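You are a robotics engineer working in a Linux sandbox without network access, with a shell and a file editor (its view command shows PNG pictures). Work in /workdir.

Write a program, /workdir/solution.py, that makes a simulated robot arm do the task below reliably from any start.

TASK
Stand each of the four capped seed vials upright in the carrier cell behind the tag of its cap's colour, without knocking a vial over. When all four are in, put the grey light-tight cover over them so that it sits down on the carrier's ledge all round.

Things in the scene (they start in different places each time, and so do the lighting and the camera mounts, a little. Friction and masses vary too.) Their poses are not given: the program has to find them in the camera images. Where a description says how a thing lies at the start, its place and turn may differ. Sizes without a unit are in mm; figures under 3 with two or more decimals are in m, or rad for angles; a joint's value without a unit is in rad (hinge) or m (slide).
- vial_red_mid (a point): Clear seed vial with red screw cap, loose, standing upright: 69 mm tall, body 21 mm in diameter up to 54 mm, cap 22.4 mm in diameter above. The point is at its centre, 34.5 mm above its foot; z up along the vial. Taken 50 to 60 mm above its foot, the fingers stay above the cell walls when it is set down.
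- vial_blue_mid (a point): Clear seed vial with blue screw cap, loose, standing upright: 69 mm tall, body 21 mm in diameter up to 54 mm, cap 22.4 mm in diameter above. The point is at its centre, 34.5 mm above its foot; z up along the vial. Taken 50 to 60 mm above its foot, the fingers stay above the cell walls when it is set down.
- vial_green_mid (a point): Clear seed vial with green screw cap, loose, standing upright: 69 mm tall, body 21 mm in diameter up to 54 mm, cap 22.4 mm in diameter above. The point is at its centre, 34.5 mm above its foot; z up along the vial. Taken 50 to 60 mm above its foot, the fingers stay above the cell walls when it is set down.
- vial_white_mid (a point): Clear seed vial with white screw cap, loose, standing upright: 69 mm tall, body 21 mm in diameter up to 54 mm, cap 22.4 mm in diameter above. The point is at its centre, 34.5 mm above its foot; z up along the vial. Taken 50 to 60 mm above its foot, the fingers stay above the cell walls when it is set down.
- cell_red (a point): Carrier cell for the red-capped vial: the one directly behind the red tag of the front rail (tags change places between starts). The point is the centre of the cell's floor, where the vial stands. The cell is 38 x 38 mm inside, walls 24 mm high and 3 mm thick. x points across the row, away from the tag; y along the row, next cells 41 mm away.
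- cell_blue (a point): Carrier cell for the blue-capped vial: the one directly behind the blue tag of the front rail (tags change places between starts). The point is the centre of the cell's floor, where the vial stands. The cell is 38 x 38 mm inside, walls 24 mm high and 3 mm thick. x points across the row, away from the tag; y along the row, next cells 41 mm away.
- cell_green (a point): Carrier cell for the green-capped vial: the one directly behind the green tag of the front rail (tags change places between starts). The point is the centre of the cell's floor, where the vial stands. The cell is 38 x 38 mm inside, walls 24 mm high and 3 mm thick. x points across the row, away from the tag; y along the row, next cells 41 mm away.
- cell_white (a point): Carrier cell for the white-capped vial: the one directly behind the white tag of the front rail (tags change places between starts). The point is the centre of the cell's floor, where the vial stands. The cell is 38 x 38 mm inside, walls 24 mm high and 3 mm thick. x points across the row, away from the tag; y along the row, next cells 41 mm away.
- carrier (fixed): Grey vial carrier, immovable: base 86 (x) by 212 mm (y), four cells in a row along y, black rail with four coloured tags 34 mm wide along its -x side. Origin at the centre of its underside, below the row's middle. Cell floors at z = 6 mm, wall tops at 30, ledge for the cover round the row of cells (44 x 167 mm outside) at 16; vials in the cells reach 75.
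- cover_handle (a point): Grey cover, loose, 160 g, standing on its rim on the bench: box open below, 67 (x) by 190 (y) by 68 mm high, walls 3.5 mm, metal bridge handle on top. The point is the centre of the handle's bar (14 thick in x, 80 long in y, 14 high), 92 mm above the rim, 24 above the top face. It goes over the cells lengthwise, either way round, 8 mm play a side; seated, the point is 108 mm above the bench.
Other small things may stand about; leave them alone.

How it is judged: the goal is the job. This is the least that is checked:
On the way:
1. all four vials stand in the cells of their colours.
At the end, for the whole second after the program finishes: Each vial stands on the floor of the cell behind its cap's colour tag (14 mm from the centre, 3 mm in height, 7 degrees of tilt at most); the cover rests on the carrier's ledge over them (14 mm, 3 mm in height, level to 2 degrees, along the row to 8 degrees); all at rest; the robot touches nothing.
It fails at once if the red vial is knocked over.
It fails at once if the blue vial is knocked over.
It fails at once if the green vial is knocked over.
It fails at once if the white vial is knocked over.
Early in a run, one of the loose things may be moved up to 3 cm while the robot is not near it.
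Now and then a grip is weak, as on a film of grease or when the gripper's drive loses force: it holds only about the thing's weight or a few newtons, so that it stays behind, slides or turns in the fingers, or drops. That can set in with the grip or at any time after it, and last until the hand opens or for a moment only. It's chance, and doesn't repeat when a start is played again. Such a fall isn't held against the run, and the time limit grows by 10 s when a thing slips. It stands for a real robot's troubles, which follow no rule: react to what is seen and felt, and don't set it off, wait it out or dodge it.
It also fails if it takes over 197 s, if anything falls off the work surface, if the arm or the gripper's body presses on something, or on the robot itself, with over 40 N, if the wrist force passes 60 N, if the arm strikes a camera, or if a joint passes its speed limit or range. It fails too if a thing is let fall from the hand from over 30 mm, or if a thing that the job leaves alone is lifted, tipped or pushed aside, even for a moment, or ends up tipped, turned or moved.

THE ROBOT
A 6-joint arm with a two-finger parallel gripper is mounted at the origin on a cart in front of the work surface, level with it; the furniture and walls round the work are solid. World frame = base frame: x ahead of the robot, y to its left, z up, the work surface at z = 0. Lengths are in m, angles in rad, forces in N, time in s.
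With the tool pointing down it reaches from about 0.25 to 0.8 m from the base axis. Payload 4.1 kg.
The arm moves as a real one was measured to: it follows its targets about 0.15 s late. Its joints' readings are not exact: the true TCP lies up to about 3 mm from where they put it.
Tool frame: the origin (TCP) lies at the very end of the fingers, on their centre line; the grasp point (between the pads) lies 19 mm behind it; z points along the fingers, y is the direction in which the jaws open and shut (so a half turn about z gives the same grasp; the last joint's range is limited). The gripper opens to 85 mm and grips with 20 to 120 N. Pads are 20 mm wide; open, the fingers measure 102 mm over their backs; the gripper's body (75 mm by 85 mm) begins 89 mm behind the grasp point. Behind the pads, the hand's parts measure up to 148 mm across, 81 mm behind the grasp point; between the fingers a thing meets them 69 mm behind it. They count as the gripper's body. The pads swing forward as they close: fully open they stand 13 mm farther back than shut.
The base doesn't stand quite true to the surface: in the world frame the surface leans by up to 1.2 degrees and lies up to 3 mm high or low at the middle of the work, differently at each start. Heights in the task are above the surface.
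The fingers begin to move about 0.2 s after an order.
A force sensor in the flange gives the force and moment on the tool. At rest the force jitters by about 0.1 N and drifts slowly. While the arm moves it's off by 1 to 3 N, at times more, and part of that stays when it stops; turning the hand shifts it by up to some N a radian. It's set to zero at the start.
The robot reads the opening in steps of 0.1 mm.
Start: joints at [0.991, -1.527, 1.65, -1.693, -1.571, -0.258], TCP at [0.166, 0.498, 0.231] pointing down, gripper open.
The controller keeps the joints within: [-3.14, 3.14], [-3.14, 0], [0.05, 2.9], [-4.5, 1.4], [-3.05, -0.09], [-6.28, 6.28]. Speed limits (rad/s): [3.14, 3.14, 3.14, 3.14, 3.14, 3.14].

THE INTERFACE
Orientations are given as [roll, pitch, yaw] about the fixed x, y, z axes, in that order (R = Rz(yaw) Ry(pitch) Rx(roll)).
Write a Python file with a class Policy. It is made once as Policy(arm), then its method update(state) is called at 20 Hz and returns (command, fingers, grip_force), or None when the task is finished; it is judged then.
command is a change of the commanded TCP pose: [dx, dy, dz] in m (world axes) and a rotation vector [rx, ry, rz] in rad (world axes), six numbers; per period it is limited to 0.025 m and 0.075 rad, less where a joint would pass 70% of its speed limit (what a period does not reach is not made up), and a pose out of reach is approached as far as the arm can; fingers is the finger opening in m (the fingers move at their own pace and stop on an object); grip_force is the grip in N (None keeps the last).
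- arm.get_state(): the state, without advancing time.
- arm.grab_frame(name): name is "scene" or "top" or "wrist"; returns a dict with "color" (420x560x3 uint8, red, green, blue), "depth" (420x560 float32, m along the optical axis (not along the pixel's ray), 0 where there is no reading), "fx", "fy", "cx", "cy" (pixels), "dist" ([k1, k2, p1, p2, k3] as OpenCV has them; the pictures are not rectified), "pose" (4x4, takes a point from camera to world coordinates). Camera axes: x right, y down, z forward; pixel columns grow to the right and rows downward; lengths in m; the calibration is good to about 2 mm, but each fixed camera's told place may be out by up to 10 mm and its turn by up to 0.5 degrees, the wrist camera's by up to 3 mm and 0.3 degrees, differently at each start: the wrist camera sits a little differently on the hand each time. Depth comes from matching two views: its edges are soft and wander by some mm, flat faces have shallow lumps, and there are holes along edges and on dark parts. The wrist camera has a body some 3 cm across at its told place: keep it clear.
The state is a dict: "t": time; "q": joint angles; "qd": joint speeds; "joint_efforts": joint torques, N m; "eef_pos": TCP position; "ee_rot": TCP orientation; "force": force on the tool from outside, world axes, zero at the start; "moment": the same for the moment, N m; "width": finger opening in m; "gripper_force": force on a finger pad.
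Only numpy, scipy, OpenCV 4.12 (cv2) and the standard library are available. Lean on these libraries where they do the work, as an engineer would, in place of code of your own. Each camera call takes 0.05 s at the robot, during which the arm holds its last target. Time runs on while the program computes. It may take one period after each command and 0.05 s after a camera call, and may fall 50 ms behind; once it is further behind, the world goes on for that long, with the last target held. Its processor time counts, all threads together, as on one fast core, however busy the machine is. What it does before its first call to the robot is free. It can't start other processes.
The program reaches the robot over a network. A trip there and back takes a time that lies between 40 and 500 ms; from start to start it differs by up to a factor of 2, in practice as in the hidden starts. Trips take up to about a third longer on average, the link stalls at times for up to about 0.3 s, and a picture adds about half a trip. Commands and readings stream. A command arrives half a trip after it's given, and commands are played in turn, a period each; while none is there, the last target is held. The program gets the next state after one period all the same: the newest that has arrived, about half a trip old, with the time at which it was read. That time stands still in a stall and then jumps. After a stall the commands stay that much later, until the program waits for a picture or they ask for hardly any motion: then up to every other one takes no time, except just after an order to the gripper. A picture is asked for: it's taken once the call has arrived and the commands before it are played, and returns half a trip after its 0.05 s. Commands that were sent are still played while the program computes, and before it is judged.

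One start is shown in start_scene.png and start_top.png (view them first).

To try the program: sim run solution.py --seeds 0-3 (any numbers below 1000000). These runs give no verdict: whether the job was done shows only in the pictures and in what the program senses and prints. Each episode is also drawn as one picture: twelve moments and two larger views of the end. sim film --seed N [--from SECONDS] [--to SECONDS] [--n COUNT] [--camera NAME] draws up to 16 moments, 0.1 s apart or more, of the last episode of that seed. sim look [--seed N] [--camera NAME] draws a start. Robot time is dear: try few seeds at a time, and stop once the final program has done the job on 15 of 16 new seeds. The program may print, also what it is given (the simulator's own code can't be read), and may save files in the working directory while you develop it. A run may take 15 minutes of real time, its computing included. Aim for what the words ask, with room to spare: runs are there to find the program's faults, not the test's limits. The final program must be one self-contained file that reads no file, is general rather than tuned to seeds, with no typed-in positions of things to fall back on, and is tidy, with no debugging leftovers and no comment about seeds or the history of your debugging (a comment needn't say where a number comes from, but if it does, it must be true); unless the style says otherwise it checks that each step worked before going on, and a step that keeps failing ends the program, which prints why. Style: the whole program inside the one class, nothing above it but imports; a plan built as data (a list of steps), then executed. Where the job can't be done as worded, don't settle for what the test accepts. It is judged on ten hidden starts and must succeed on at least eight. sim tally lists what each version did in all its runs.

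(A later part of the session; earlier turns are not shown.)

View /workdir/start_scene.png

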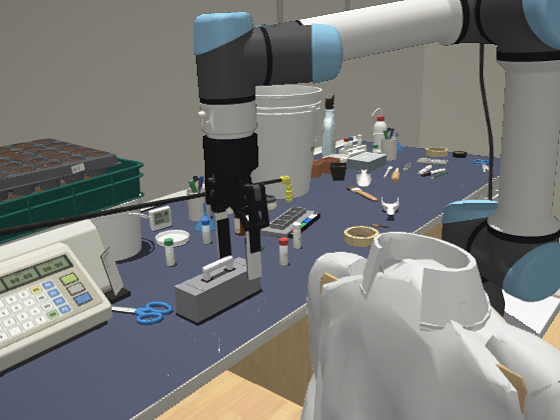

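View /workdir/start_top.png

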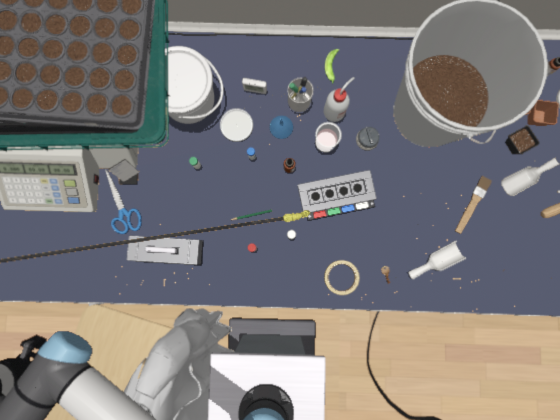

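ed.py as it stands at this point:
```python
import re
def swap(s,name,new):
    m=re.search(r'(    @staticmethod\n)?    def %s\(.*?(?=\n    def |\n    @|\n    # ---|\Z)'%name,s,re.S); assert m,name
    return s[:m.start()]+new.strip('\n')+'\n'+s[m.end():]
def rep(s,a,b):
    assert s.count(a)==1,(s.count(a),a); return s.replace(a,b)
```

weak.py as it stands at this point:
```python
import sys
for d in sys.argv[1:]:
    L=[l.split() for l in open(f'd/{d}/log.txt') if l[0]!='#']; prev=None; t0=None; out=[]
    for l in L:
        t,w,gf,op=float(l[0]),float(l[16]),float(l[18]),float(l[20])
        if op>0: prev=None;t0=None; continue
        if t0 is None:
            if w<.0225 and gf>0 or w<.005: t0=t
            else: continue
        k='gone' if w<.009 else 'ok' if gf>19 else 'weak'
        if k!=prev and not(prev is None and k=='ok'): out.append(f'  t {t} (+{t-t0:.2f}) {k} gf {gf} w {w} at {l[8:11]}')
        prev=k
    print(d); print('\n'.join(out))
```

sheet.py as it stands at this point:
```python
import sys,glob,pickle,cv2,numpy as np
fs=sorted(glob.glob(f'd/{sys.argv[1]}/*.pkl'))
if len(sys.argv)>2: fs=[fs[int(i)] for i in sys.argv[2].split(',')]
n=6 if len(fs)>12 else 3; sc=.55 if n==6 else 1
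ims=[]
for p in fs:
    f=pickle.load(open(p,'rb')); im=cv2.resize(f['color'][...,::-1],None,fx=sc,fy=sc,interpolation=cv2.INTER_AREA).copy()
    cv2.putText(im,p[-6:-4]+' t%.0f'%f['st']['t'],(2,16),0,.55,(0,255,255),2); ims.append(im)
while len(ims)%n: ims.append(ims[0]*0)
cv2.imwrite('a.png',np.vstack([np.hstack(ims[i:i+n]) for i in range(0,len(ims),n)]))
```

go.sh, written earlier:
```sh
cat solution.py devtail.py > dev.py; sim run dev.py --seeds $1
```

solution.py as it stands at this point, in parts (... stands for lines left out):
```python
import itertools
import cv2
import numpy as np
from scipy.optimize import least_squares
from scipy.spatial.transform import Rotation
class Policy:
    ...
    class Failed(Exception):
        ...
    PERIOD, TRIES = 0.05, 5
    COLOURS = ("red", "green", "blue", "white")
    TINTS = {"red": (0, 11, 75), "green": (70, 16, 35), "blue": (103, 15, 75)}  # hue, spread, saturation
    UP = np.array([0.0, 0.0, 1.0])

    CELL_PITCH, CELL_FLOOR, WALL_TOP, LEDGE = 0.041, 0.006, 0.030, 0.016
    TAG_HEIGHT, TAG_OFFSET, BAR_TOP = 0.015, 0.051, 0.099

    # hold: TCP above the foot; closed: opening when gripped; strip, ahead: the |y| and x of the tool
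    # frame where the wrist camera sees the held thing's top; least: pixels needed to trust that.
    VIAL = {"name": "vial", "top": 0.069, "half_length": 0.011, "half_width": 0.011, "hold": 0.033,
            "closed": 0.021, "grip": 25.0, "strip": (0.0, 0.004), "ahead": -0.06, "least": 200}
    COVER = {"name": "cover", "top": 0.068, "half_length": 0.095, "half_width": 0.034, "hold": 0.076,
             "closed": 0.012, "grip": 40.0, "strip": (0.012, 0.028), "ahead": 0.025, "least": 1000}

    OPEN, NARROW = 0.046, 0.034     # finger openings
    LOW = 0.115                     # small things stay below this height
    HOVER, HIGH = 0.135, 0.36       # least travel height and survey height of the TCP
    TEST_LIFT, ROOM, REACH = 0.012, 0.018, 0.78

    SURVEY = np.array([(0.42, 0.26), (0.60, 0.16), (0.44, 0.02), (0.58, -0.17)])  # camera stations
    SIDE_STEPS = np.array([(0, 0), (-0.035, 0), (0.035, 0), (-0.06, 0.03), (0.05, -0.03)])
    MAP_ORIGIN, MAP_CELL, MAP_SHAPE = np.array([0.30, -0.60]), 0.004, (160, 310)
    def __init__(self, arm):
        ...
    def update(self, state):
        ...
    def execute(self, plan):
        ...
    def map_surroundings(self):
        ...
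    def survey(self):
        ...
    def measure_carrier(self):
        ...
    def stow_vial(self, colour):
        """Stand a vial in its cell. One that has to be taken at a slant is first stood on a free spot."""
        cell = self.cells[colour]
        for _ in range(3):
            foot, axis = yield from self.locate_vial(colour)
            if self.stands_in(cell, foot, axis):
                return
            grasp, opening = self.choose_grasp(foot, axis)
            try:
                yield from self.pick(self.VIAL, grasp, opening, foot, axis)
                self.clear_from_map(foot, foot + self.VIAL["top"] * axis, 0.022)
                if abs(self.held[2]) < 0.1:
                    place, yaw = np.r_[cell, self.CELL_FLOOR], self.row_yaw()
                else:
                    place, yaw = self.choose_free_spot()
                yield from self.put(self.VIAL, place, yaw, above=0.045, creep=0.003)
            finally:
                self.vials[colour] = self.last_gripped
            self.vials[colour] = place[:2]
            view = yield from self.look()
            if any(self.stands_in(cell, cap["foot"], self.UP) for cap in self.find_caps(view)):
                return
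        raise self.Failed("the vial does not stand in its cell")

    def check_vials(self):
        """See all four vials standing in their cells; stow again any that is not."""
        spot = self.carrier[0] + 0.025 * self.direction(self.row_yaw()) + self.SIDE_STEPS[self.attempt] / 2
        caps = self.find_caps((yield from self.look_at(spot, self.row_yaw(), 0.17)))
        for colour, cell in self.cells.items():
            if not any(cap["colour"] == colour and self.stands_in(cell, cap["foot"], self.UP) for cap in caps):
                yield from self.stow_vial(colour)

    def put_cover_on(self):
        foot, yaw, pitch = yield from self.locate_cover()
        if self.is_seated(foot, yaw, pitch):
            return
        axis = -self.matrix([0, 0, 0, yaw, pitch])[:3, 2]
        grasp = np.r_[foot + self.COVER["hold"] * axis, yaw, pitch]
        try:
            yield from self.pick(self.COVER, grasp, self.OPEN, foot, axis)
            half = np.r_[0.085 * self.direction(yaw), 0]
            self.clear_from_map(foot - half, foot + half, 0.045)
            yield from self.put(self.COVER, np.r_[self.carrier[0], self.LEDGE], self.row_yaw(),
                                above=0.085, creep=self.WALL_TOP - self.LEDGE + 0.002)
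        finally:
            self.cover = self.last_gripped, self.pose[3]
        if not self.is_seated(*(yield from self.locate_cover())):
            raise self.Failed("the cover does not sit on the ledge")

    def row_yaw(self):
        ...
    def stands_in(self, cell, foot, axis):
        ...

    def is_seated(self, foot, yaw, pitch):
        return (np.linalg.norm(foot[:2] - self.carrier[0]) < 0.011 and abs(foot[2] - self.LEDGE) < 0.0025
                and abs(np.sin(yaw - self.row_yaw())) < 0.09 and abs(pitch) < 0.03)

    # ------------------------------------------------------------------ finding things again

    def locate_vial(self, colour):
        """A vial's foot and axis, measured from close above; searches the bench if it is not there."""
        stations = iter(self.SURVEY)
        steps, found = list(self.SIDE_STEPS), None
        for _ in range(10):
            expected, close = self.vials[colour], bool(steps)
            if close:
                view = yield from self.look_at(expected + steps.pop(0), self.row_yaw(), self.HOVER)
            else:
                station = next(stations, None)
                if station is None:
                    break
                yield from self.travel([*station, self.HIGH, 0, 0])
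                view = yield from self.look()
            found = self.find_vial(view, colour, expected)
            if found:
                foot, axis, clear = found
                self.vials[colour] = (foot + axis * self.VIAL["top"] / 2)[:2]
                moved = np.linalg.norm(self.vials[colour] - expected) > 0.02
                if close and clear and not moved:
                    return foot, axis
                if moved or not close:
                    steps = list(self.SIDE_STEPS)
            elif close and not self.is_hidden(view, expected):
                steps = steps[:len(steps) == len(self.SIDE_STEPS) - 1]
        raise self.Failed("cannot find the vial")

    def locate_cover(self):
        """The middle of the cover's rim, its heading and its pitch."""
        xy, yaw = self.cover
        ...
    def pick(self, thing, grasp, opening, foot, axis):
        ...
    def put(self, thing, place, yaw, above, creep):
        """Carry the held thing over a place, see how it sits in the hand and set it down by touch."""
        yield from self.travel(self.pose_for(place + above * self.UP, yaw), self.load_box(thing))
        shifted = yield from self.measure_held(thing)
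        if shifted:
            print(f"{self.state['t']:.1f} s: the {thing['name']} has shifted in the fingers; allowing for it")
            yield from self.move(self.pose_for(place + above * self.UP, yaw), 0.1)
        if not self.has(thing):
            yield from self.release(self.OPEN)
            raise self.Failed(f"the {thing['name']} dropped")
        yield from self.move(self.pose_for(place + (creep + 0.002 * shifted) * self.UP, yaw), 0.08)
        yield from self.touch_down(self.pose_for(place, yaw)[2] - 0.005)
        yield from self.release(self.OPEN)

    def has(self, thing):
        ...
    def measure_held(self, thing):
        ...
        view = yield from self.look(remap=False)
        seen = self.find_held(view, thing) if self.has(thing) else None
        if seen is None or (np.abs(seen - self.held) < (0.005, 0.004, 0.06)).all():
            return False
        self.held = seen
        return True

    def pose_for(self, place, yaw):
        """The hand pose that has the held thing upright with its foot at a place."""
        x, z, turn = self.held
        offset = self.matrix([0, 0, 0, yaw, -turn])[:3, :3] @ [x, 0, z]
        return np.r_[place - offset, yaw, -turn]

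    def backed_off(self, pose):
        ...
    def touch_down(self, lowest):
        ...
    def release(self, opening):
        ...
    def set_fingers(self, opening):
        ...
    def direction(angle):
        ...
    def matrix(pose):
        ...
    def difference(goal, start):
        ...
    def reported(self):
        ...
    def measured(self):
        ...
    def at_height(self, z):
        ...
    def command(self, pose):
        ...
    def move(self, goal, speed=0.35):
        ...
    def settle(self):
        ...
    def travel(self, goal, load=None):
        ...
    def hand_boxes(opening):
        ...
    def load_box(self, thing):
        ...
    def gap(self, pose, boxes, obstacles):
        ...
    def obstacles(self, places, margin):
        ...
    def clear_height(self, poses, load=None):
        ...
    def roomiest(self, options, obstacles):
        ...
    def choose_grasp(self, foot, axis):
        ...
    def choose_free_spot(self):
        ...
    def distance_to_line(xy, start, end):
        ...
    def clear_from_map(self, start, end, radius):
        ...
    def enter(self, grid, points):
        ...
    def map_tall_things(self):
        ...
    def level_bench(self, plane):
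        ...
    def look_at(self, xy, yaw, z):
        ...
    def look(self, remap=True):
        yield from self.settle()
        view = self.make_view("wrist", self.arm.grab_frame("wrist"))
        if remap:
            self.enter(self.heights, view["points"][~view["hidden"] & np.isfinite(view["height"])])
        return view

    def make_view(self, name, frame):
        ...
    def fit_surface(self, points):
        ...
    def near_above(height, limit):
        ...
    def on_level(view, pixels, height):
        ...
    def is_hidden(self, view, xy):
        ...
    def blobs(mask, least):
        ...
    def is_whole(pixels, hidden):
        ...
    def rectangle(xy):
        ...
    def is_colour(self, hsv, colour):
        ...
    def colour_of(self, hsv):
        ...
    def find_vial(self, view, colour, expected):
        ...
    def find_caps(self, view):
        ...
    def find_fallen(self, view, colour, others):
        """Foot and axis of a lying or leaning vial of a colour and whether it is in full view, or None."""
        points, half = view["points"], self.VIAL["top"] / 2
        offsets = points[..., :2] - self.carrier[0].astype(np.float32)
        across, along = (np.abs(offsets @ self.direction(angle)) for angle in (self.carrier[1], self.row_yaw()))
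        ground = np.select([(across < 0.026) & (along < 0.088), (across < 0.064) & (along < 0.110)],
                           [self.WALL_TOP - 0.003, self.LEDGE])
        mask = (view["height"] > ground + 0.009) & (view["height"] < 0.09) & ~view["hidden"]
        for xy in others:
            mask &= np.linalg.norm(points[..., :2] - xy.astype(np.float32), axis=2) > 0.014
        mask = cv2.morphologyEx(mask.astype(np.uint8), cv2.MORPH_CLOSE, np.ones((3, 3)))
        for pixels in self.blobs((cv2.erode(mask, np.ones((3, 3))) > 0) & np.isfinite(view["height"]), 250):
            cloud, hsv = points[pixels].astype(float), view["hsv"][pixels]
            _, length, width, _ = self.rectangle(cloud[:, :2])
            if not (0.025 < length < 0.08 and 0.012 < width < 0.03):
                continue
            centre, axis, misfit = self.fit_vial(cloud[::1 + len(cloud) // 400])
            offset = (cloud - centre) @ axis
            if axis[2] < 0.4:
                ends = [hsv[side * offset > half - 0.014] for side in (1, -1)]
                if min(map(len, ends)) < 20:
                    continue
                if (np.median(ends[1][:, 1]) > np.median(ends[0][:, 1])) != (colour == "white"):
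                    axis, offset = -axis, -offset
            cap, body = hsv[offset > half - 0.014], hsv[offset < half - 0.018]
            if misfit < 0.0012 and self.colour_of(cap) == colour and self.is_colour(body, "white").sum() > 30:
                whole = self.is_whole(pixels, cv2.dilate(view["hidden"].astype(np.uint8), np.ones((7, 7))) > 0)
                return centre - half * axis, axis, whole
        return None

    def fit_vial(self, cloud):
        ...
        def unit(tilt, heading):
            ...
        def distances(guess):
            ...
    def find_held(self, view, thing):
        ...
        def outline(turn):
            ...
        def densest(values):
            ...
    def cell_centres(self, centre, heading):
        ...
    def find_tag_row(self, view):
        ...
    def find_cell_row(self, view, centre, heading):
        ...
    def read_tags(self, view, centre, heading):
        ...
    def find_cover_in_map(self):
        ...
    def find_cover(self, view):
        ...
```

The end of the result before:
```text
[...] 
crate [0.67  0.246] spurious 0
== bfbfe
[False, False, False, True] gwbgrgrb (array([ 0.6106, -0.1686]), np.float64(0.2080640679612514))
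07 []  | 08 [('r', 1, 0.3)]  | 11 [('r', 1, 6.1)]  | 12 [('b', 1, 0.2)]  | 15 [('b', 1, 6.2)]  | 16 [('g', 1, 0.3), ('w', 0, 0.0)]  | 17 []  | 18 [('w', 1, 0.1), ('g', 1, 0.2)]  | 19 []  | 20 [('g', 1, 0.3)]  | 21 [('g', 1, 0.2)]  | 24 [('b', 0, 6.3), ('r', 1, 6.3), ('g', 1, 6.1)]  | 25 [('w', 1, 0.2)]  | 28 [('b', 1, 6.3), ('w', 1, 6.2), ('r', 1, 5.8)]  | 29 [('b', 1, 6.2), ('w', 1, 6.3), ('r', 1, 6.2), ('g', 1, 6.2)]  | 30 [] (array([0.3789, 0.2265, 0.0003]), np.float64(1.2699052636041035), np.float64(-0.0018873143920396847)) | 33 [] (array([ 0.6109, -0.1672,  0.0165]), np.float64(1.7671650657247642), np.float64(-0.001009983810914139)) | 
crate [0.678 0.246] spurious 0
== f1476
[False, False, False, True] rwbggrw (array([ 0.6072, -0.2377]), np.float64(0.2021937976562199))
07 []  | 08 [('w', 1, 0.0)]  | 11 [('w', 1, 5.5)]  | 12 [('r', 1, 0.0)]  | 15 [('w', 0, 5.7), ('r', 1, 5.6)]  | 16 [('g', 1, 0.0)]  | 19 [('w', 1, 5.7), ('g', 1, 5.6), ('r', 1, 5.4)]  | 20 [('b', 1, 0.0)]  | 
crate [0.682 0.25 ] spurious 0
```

```bash
cd /workdir; cat > e3.py <<'E'
from ed import *
s=open('solution.py').read()
s=swap(s,'locate_vial','''
    def locate_vial(self, colour):
        """A vial's foot and axis, measured from close above; searches the bench if it is not there."""
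        steps, stations = list(self.SIDE_STEPS), [self.vials[colour], *self.SURVEY]
        for _ in range(10):
            expected, close = self.vials[colour], bool(steps)
            if close:
                view = yield from self.look_at(expected + steps.pop(0), self.row_yaw(), self.HOVER)
            elif stations:
                yield from self.travel([*stations.pop(0), self.HIGH, self.pose[3], 0])
                view = yield from self.look()
            else:
                break
            found = self.find_vial(view, colour, expected)
            if found:
                foot, axis, clear = found
                self.vials[colour] = (foot + axis * self.VIAL["top"] / 2)[:2]
                if not close or np.linalg.norm(self.vials[colour] - expected) > 0.02:
                    steps = list(self.SIDE_STEPS)
                elif clear:
                    return foot, axis
            elif close and not self.is_hidden(view, expected):
                steps = []
        raise self.Failed("cannot find the vial")
''')
s=swap(s,'put','''
    def put(self, thing, place, yaw):
        """Carry the held thing over a place, see how it sits in the hand and set it down by touch."""
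        def above(height):
            return self.pose_for(place + height * self.UP, yaw)

        yield from self.travel(above(thing["stops"][0]), self.load_box(thing))
        creep = thing["creep"]
        for height in thing["stops"]:
            yield from self.move(above(height), 0.12)
            if (yield from self.measure_held(thing)):
                print(f"{self.state['t']:.1f} s: the {thing['name']} has shifted in the fingers; allowing for it")
                creep += 0.002
                yield from self.move(above(height), 0.1)
            if not self.has(thing):
                yield from self.release(self.OPEN)
                raise self.Failed(f"the {thing['name']} dropped")
        yield from self.move(above(creep), 0.08)
        yield from self.touch_down(above(-0.005)[2])
        yield from self.release(self.OPEN)
''')
s=rep(s,'place, yaw, above=0.045, creep=0.003)','place, yaw)')
s=rep(s,'''self.row_yaw(),
                                above=0.085, creep=self.WALL_TOP - self.LEDGE + 0.002)''','self.row_yaw())')
s=rep(s,'''"ahead": -0.06, "least": 200}''','''"ahead": -0.06, "least": 200,
            "stops": (0.030,), "creep": 0.003}''')
s=rep(s,'''"ahead": 0.025, "least": 1000}''','''"ahead": 0.025, "least": 1000,
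             "stops": (0.100, 0.026), "creep": 0.016}''')
s=rep(s,'''least: pixels needed to trust that.
''','''least: pixels needed to trust that;
    # stops: heights over its place at which it is checked in the hand; creep: where feeling down begins.
''')
s=rep(s,'''            if misfit < 0.0012 and self.colour_of(cap) == colour and self.is_colour(body, "white").sum() > 30:
                whole = self.is_whole(pixels, cv2.dilate(view["hidden"].astype(np.uint8), np.ones((7, 7))) > 0)
                return''','''            whole = (self.is_whole(pixels, cv2.dilate(view["hidden"].astype(np.uint8), np.ones((7, 7))) > 0)
                     and (axis[2] >= 0.4 or length > 0.058))
            if (misfit < 0.0012 and self.colour_of(cap) == colour and self.is_colour(body, "white").sum() > 30
                    and (whole or colour != "white")):
                return''')
s=rep(s,'''        view = self.make_view("wrist", self.arm.grab_frame("wrist"))
''','''        view = self.make_view("wrist", self.arm.grab_frame("wrist"))
        self.state = self.arm.get_state()
''')
open('solution.py','w').write(s)
d=open('devtail.py').read()
d+='''    def choose_grasp(s,foot,axis):
        t=_time.process_time(); g,o=super().choose_grasp(foot,axis)
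        ob=s.obstacles(foot[None,:2],.25); own=s.distance_to_line(ob[:,:2],foot,foot+.069*axis)<.02
        print('%.1f'%s.state['t'],'grasp',g.round(3),o,'axis',axis.round(2),'room %.3f'%s.gap(g,s.hand_boxes(o),ob[~own|(ob[:,2]>=s.LOW)])); return g,o
    def find_held(s,v,th):
        r=super().find_held(v,th)
        if r is None or (np.abs(r-s.held)>(.0035,.003,.045)).any(): print('%.1f'%s.state['t'],'held',r if r is None else r.round(4),s.held.round(4))
        return r
    def stands_in(s,c,f,a):
        r=super().stands_in(c,f,a)
        if r: s._worst=max(getattr(s,'_worst',0),np.linalg.norm(f[:2]-c))
        return r
    def is_seated(s,f,y,p):
        r=super().is_seated(f,y,p)
        if np.linalg.norm(f[:2]-s.carrier[0])<.05: print('cover off mm',((f-np.r_[s.carrier[0],.016])*1000).round(1),'deg %.1f %.1f'%(np.degrees(y-s.row_yaw()),np.degrees(p)),'worst vial mm %.1f'%(s._worst*1000))
        return r
'''
open('devtail.py','w').write(d)
E
python3 e3.py; time bash go.sh 8-11
```

```text
seed 8: ran (99.57 s, 0.3 s of it while the program computed)
  peaks (forces smoothed over 0.04 s; joint_speed as a share of its limit): {'wrist_N': 17.14, 'joint_speed': 0.44}
  printed:
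    ID b716d
    15.7 grasp [ 0.495 -0.041  0.033  1.779  0.   ] 0.046 axis [0. 0. 1.] room 0.026
    29.6 grasp [0.509 0.162 0.033 1.779 0.   ] 0.046 axis [0. 0. 1.] room 0.038
    44.3 grasp [0.678 0.006 0.033 1.081 0.   ] 0.046 axis [0. 0. 1.] room 0.024
    58.4 grasp [0.674 0.197 0.033 4.222 0.   ] 0.046 axis [0. 0. 1.] room 0.016
    cover off mm [-0.5 -0.4  0.4] deg 0.0 -0.1 worst vial mm 1.6
    Done after 98.2 s: four vials in their cells, cover seated.
    shift [0.0006 0.0005 0.    ] frames 30
seed 9: ran (121.01 s, 0.37 s of it while the program computed)
  peaks (forces smoothed over 0.04 s; joint_speed as a share of its limit): {'wrist_N': 12.38, 'joint_speed': 0.38}
  printed:
    ID 519a7
    16.1 grasp [0.692 0.05  0.033 1.773 0.   ] 0.046 axis [0. 0. 1.] room 0.044
    31.6 grasp [0.472 0.068 0.033 1.773 0.   ] 0.046 axis [0. 0. 1.] room 0.031
    37.6 s: stow_vial green, try 1: weak grip on the vial; let go to take it anew
    39.0 grasp [0.471 0.067 0.033 1.773 0.   ] 0.046 axis [0. 0. 1.] room 0.034
    54.5 grasp [0.664 0.26  0.044 1.424 0.611] 0.046 axis [0. 0. 1.] room 0.019
    68.8 grasp [0.582 0.162 0.033 1.773 0.   ] 0.046 axis [0. 0. 1.] room 0.031
    83.2 grasp [ 0.668 -0.055  0.033  1.773  0.   ] 0.046 axis [0. 0. 1.] room 0.056
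    cover off mm [-0.2  1.4 -0.1] deg 0.0 0.1 worst vial mm 1.7
    Done after 119.6 s: four vials in their cells, cover seated.
    shift [-0.001  -0.0014  0.    ] frames 37
seed 10: ran (100.09 s, 0.22 s of it while the program computed)
  peaks (forces smoothed over 0.04 s; joint_speed as a share of its limit): {'wrist_N': 18.7, 'joint_speed': 0.41}
  printed:
    ID 6a5e0
    17.3 grasp [0.456 0.044 0.033 1.334 0.   ] 0.046 axis [0. 0. 1.] room 0.045
    21.4 held [-0.0035  0.0336 -0.0477] [0.    0.033 0.   ]
    32.3 grasp [0.593 0.175 0.033 1.334 0.   ] 0.046 axis [0. 0. 1.] room 0.045
    47.8 grasp [ 0.714 -0.081  0.033  1.683  0.   ] 0.046 axis [0. 0. 1.] room 0.024
    61.9 grasp [ 0.444 -0.036  0.033  1.334  0.   ] 0.046 axis [0. 0. 1.] room 0.048
    cover off mm [ 0.3 -0.  -0. ] deg -0.1 -0.1 worst vial mm 2.5
    Done after 98.7 s: four vials in their cells, cover seated.
    shift [0.0013 0.0025 0.    ] frames 30
seed 11: ran (96.4 s, 0.23 s of it while the program computed)
  peaks (forces smoothed over 0.04 s; joint_speed as a share of its limit): {'wrist_N': 17.79, 'joint_speed': 0.41}
  printed:
    ID a0a44
    15.9 grasp [0.611 0.035 0.033 1.599 0.   ] 0.046 axis [0. 0. 1.] room 0.012
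    30.5 grasp [0.701 0.04  0.033 1.249 0.   ] 0.046 axis [0. 0. 1.] room 0.046
    44.5 grasp [ 0.617 -0.003  0.033  1.249  0.   ] 0.046 axis [0. 0. 1.] room 0.036
    59.0 grasp [ 0.468 -0.019  0.033  0.9    0.   ] 0.046 axis [0. 0. 1.] room 0.020
    63.0 held None [0.    0.033 0.   ]
    cover off mm [ 0.6  0.6 -0.1] deg 0.4 0.1 worst vial mm 2.6
    Done after 95.0 s: four vials in their cells, cover seated.
    shift [ 0.0021 -0.0017  0.    ] frames 30
seed 8 drawn, picture: /workdir/pics/film_21_8.png
seed 9 drawn, picture: /workdir/pics/film_21_9.png
seed 10 drawn, picture: /workdir/pics/film_21_10.png
seed 11 drawn, picture: /workdir/pics/film_21_11.png
4 run

real	2m26.667s
user	0m0.016s
sys	0m0.020s
```

```bash
cd /workdir; sim film --seed 9 --from 54 --to 70 --n 12; python3 weak.py 519a7 | grep -v "+0.0"; python3 sheet.py 519a7 17,18,19,20,21,22,23,24,25
```

View /workdir/a.png

```text
picture: /workdir/pics/part_0_9.png
519a7
  t 23.04 (+4.27) weak gf 12.3 w 0.0215 at ['0.6185', '-0.2969', '0.1248']
  t 34.56 (+0.21) weak gf 13.8 w 0.0215 at ['0.4716', '0.0683', '0.0330']
```

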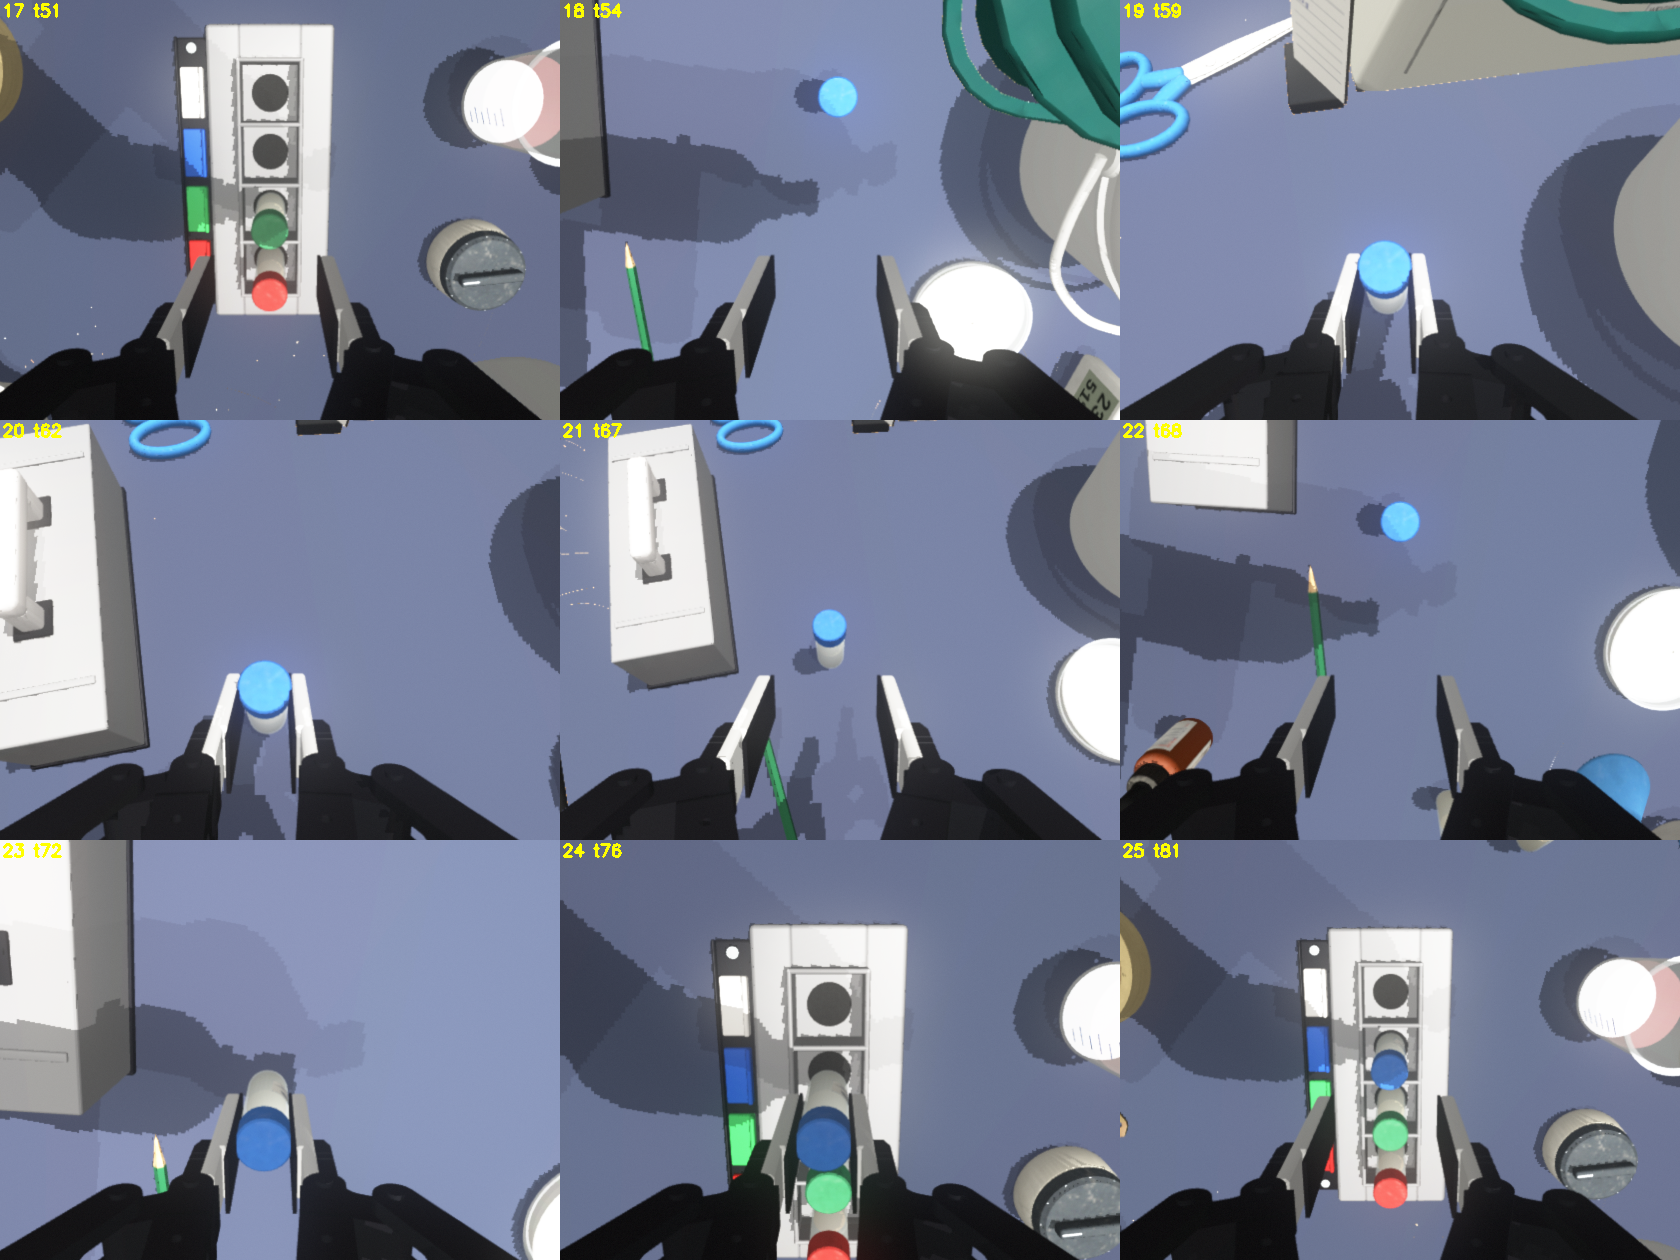

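```bash
cd /workdir; cat > inj1.py <<'E'

_B2 = Policy
class Policy(_B2):
    """development: lay the white vial down gently before the job"""
    def stow_vial(s, colour):
        if not getattr(s,'_done',0):
            s._done=1; c='white'
            foot,axis=yield from s.locate_vial(c)
            lean=-np.pi/4; opts=[(0.001*abs(y-s.row_yaw()),np.r_[foot+.048*axis,y,lean],s.OPEN) for y in s.row_yaw()+np.radians(np.arange(-180,180,15))]
            ob=s.obstacles(foot[None,:2],.25); g,o=s.roomiest(opts,ob[np.linalg.norm(ob[:,:2]-foot[:2],axis=1)>.02])
            yield from s.pick(s.VIAL,g,o,foot,axis); s.clear_from_map(foot,foot,.022)
            place,_=s.choose_free_spot()
            opts=[(0.001*abs(y-g[3]),np.r_[place[:2],.0125,y,np.pi/4],s.OPEN) for y in s.row_yaw()+np.radians(np.arange(-180,180,15))]
            g,o=s.roomiest(opts,s.obstacles(place[None,:2],.3)); print('lay at',g, s.held)
            yield from s.travel(s.backed_off(g)); yield from s.look(remap=False); print('horizontal in the air',s.state['t'])
            yield from s.move(g,.08); yield from s.look(remap=False); print('down',s.state['t'])
            yield from s.release(s.OPEN); s.vials[c]=place[:2]
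            yield from super().stow_vial(c)
        yield from super().stow_vial(colour)
E
cat > inj2.py <<'E'

_B2 = Policy
class Policy(_B2):
    """development: leave the first vial leaning in its cell"""
    def put(s, thing, place, yaw):
        if getattr(s,'_done',0): 
            yield from super().put(thing,place,yaw); return
        s._done=1; yaw=yaw-np.pi/2
        yield from s.travel(s.pose_for(place+.03*s.UP,yaw),s.load_box(thing))
        yield from s.move(s.pose_for(place+.007*s.UP,yaw),.08)
        t=.42; d=np.r_[s.direction(yaw),0]
        f=place+.007*s.UP+.007*d
        yield from s.move(np.r_[f+.033*(np.cos(t)*s.UP-np.sin(t)*d),yaw,t],.02); yield from s.settle()
        yield from s.release(s.NARROW)
E
cat solution.py devtail.py inj1.py > dev1.py; cat solution.py devtail.py inj2.py > dev2.py; sim run dev1.py --seeds 10;  sim run dev2.py --seeds 10
```

```text
seed 10: ran (138.75 s, 0.35 s of it while the program computed)
  peaks (forces smoothed over 0.04 s; joint_speed as a share of its limit): {'wrist_N': 22.46, 'joint_speed': 0.41}
  printed:
    ID e3be6
    22.2 held None [0.0339 0.0339 0.7854]
    lay at [ 0.462      -0.026       0.0125      1.33411061  0.78539816] [0.03394113 0.03394113 0.78539816]
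    horizontal in the air 26.5667
    down 30.6167
    35.2 s: stow_vial red, try 1: no room for the hand round the vial
    36.7 grasp [0.456 0.044 0.033 1.509 0.   ] 0.046 axis [0. 0. 1.] room 0.019
    44.4 held [-0.0034  0.0336 -0.0456] [0.    0.033 0.   ]
    51.6 grasp [0.593 0.175 0.033 1.334 0.   ] 0.046 axis [0. 0. 1.] room 0.045
    66.7 grasp [ 0.715 -0.081  0.033  1.683  0.   ] 0.046 axis [0. 0. 1.] room 0.024
    80.9 grasp [ 0.468 -0.003  0.01   1.332 -0.785] 0.046 axis [ 0.24  0.97 -0.02] room 0.009
    100.2 grasp [0.471 0.123 0.033 1.334 0.   ] 0.046 axis [0. 0. 1.] room 0.020
    cover off mm [ 0.2 -0.3 -0. ] deg 0.3 -0.1 worst vial mm 2.4
    Done after 137.3 s: four vials in their cells, cover seated.
    shift [0.0013 0.0025 0.    ] frames 39
seed 10 drawn, picture: /workdir/pics/film_22_10.png
1 run
seed 10: ran (130.39 s, 0.29 s of it while the program computed)
  peaks (forces smoothed over 0.04 s; joint_speed as a share of its limit): {'wrist_N': 15.52, 'joint_speed': 0.46}
  printed:
    ID 81707
    17.2 grasp [0.456 0.044 0.033 1.334 0.   ] 0.046 axis [0. 0. 1.] room 0.053
    31.9 grasp [ 0.539 -0.196  0.047 -0.156  0.   ] 0.046 axis [-0.69  0.11  0.72] room 0.018
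    37.2 held None [0.0335 0.034  0.7711]
    41.1 held None [0.0335 0.034  0.7711]
    48.4 grasp [ 0.43  -0.291  0.033  1.334  0.   ] 0.046 axis [0. 0. 1.] room 0.029
    63.0 grasp [0.593 0.175 0.033 1.334 0.   ] 0.046 axis [0. 0. 1.] room 0.045
    78.3 grasp [ 0.715 -0.081  0.033  1.683  0.   ] 0.046 axis [0. 0. 1.] room 0.024
    92.5 grasp [ 0.444 -0.036  0.033  1.334  0.   ] 0.046 axis [0. 0. 1.] room 0.048
    cover off mm [-0.3  0.6 -0. ] deg -0.0 -0.1 worst vial mm 2.2
    Done after 128.9 s: four vials in their cells, cover seated.
    shift [0.0013 0.0025 0.    ] frames 37
seed 10 drawn, picture: /workdir/pics/film_23_10.png
1 run
```

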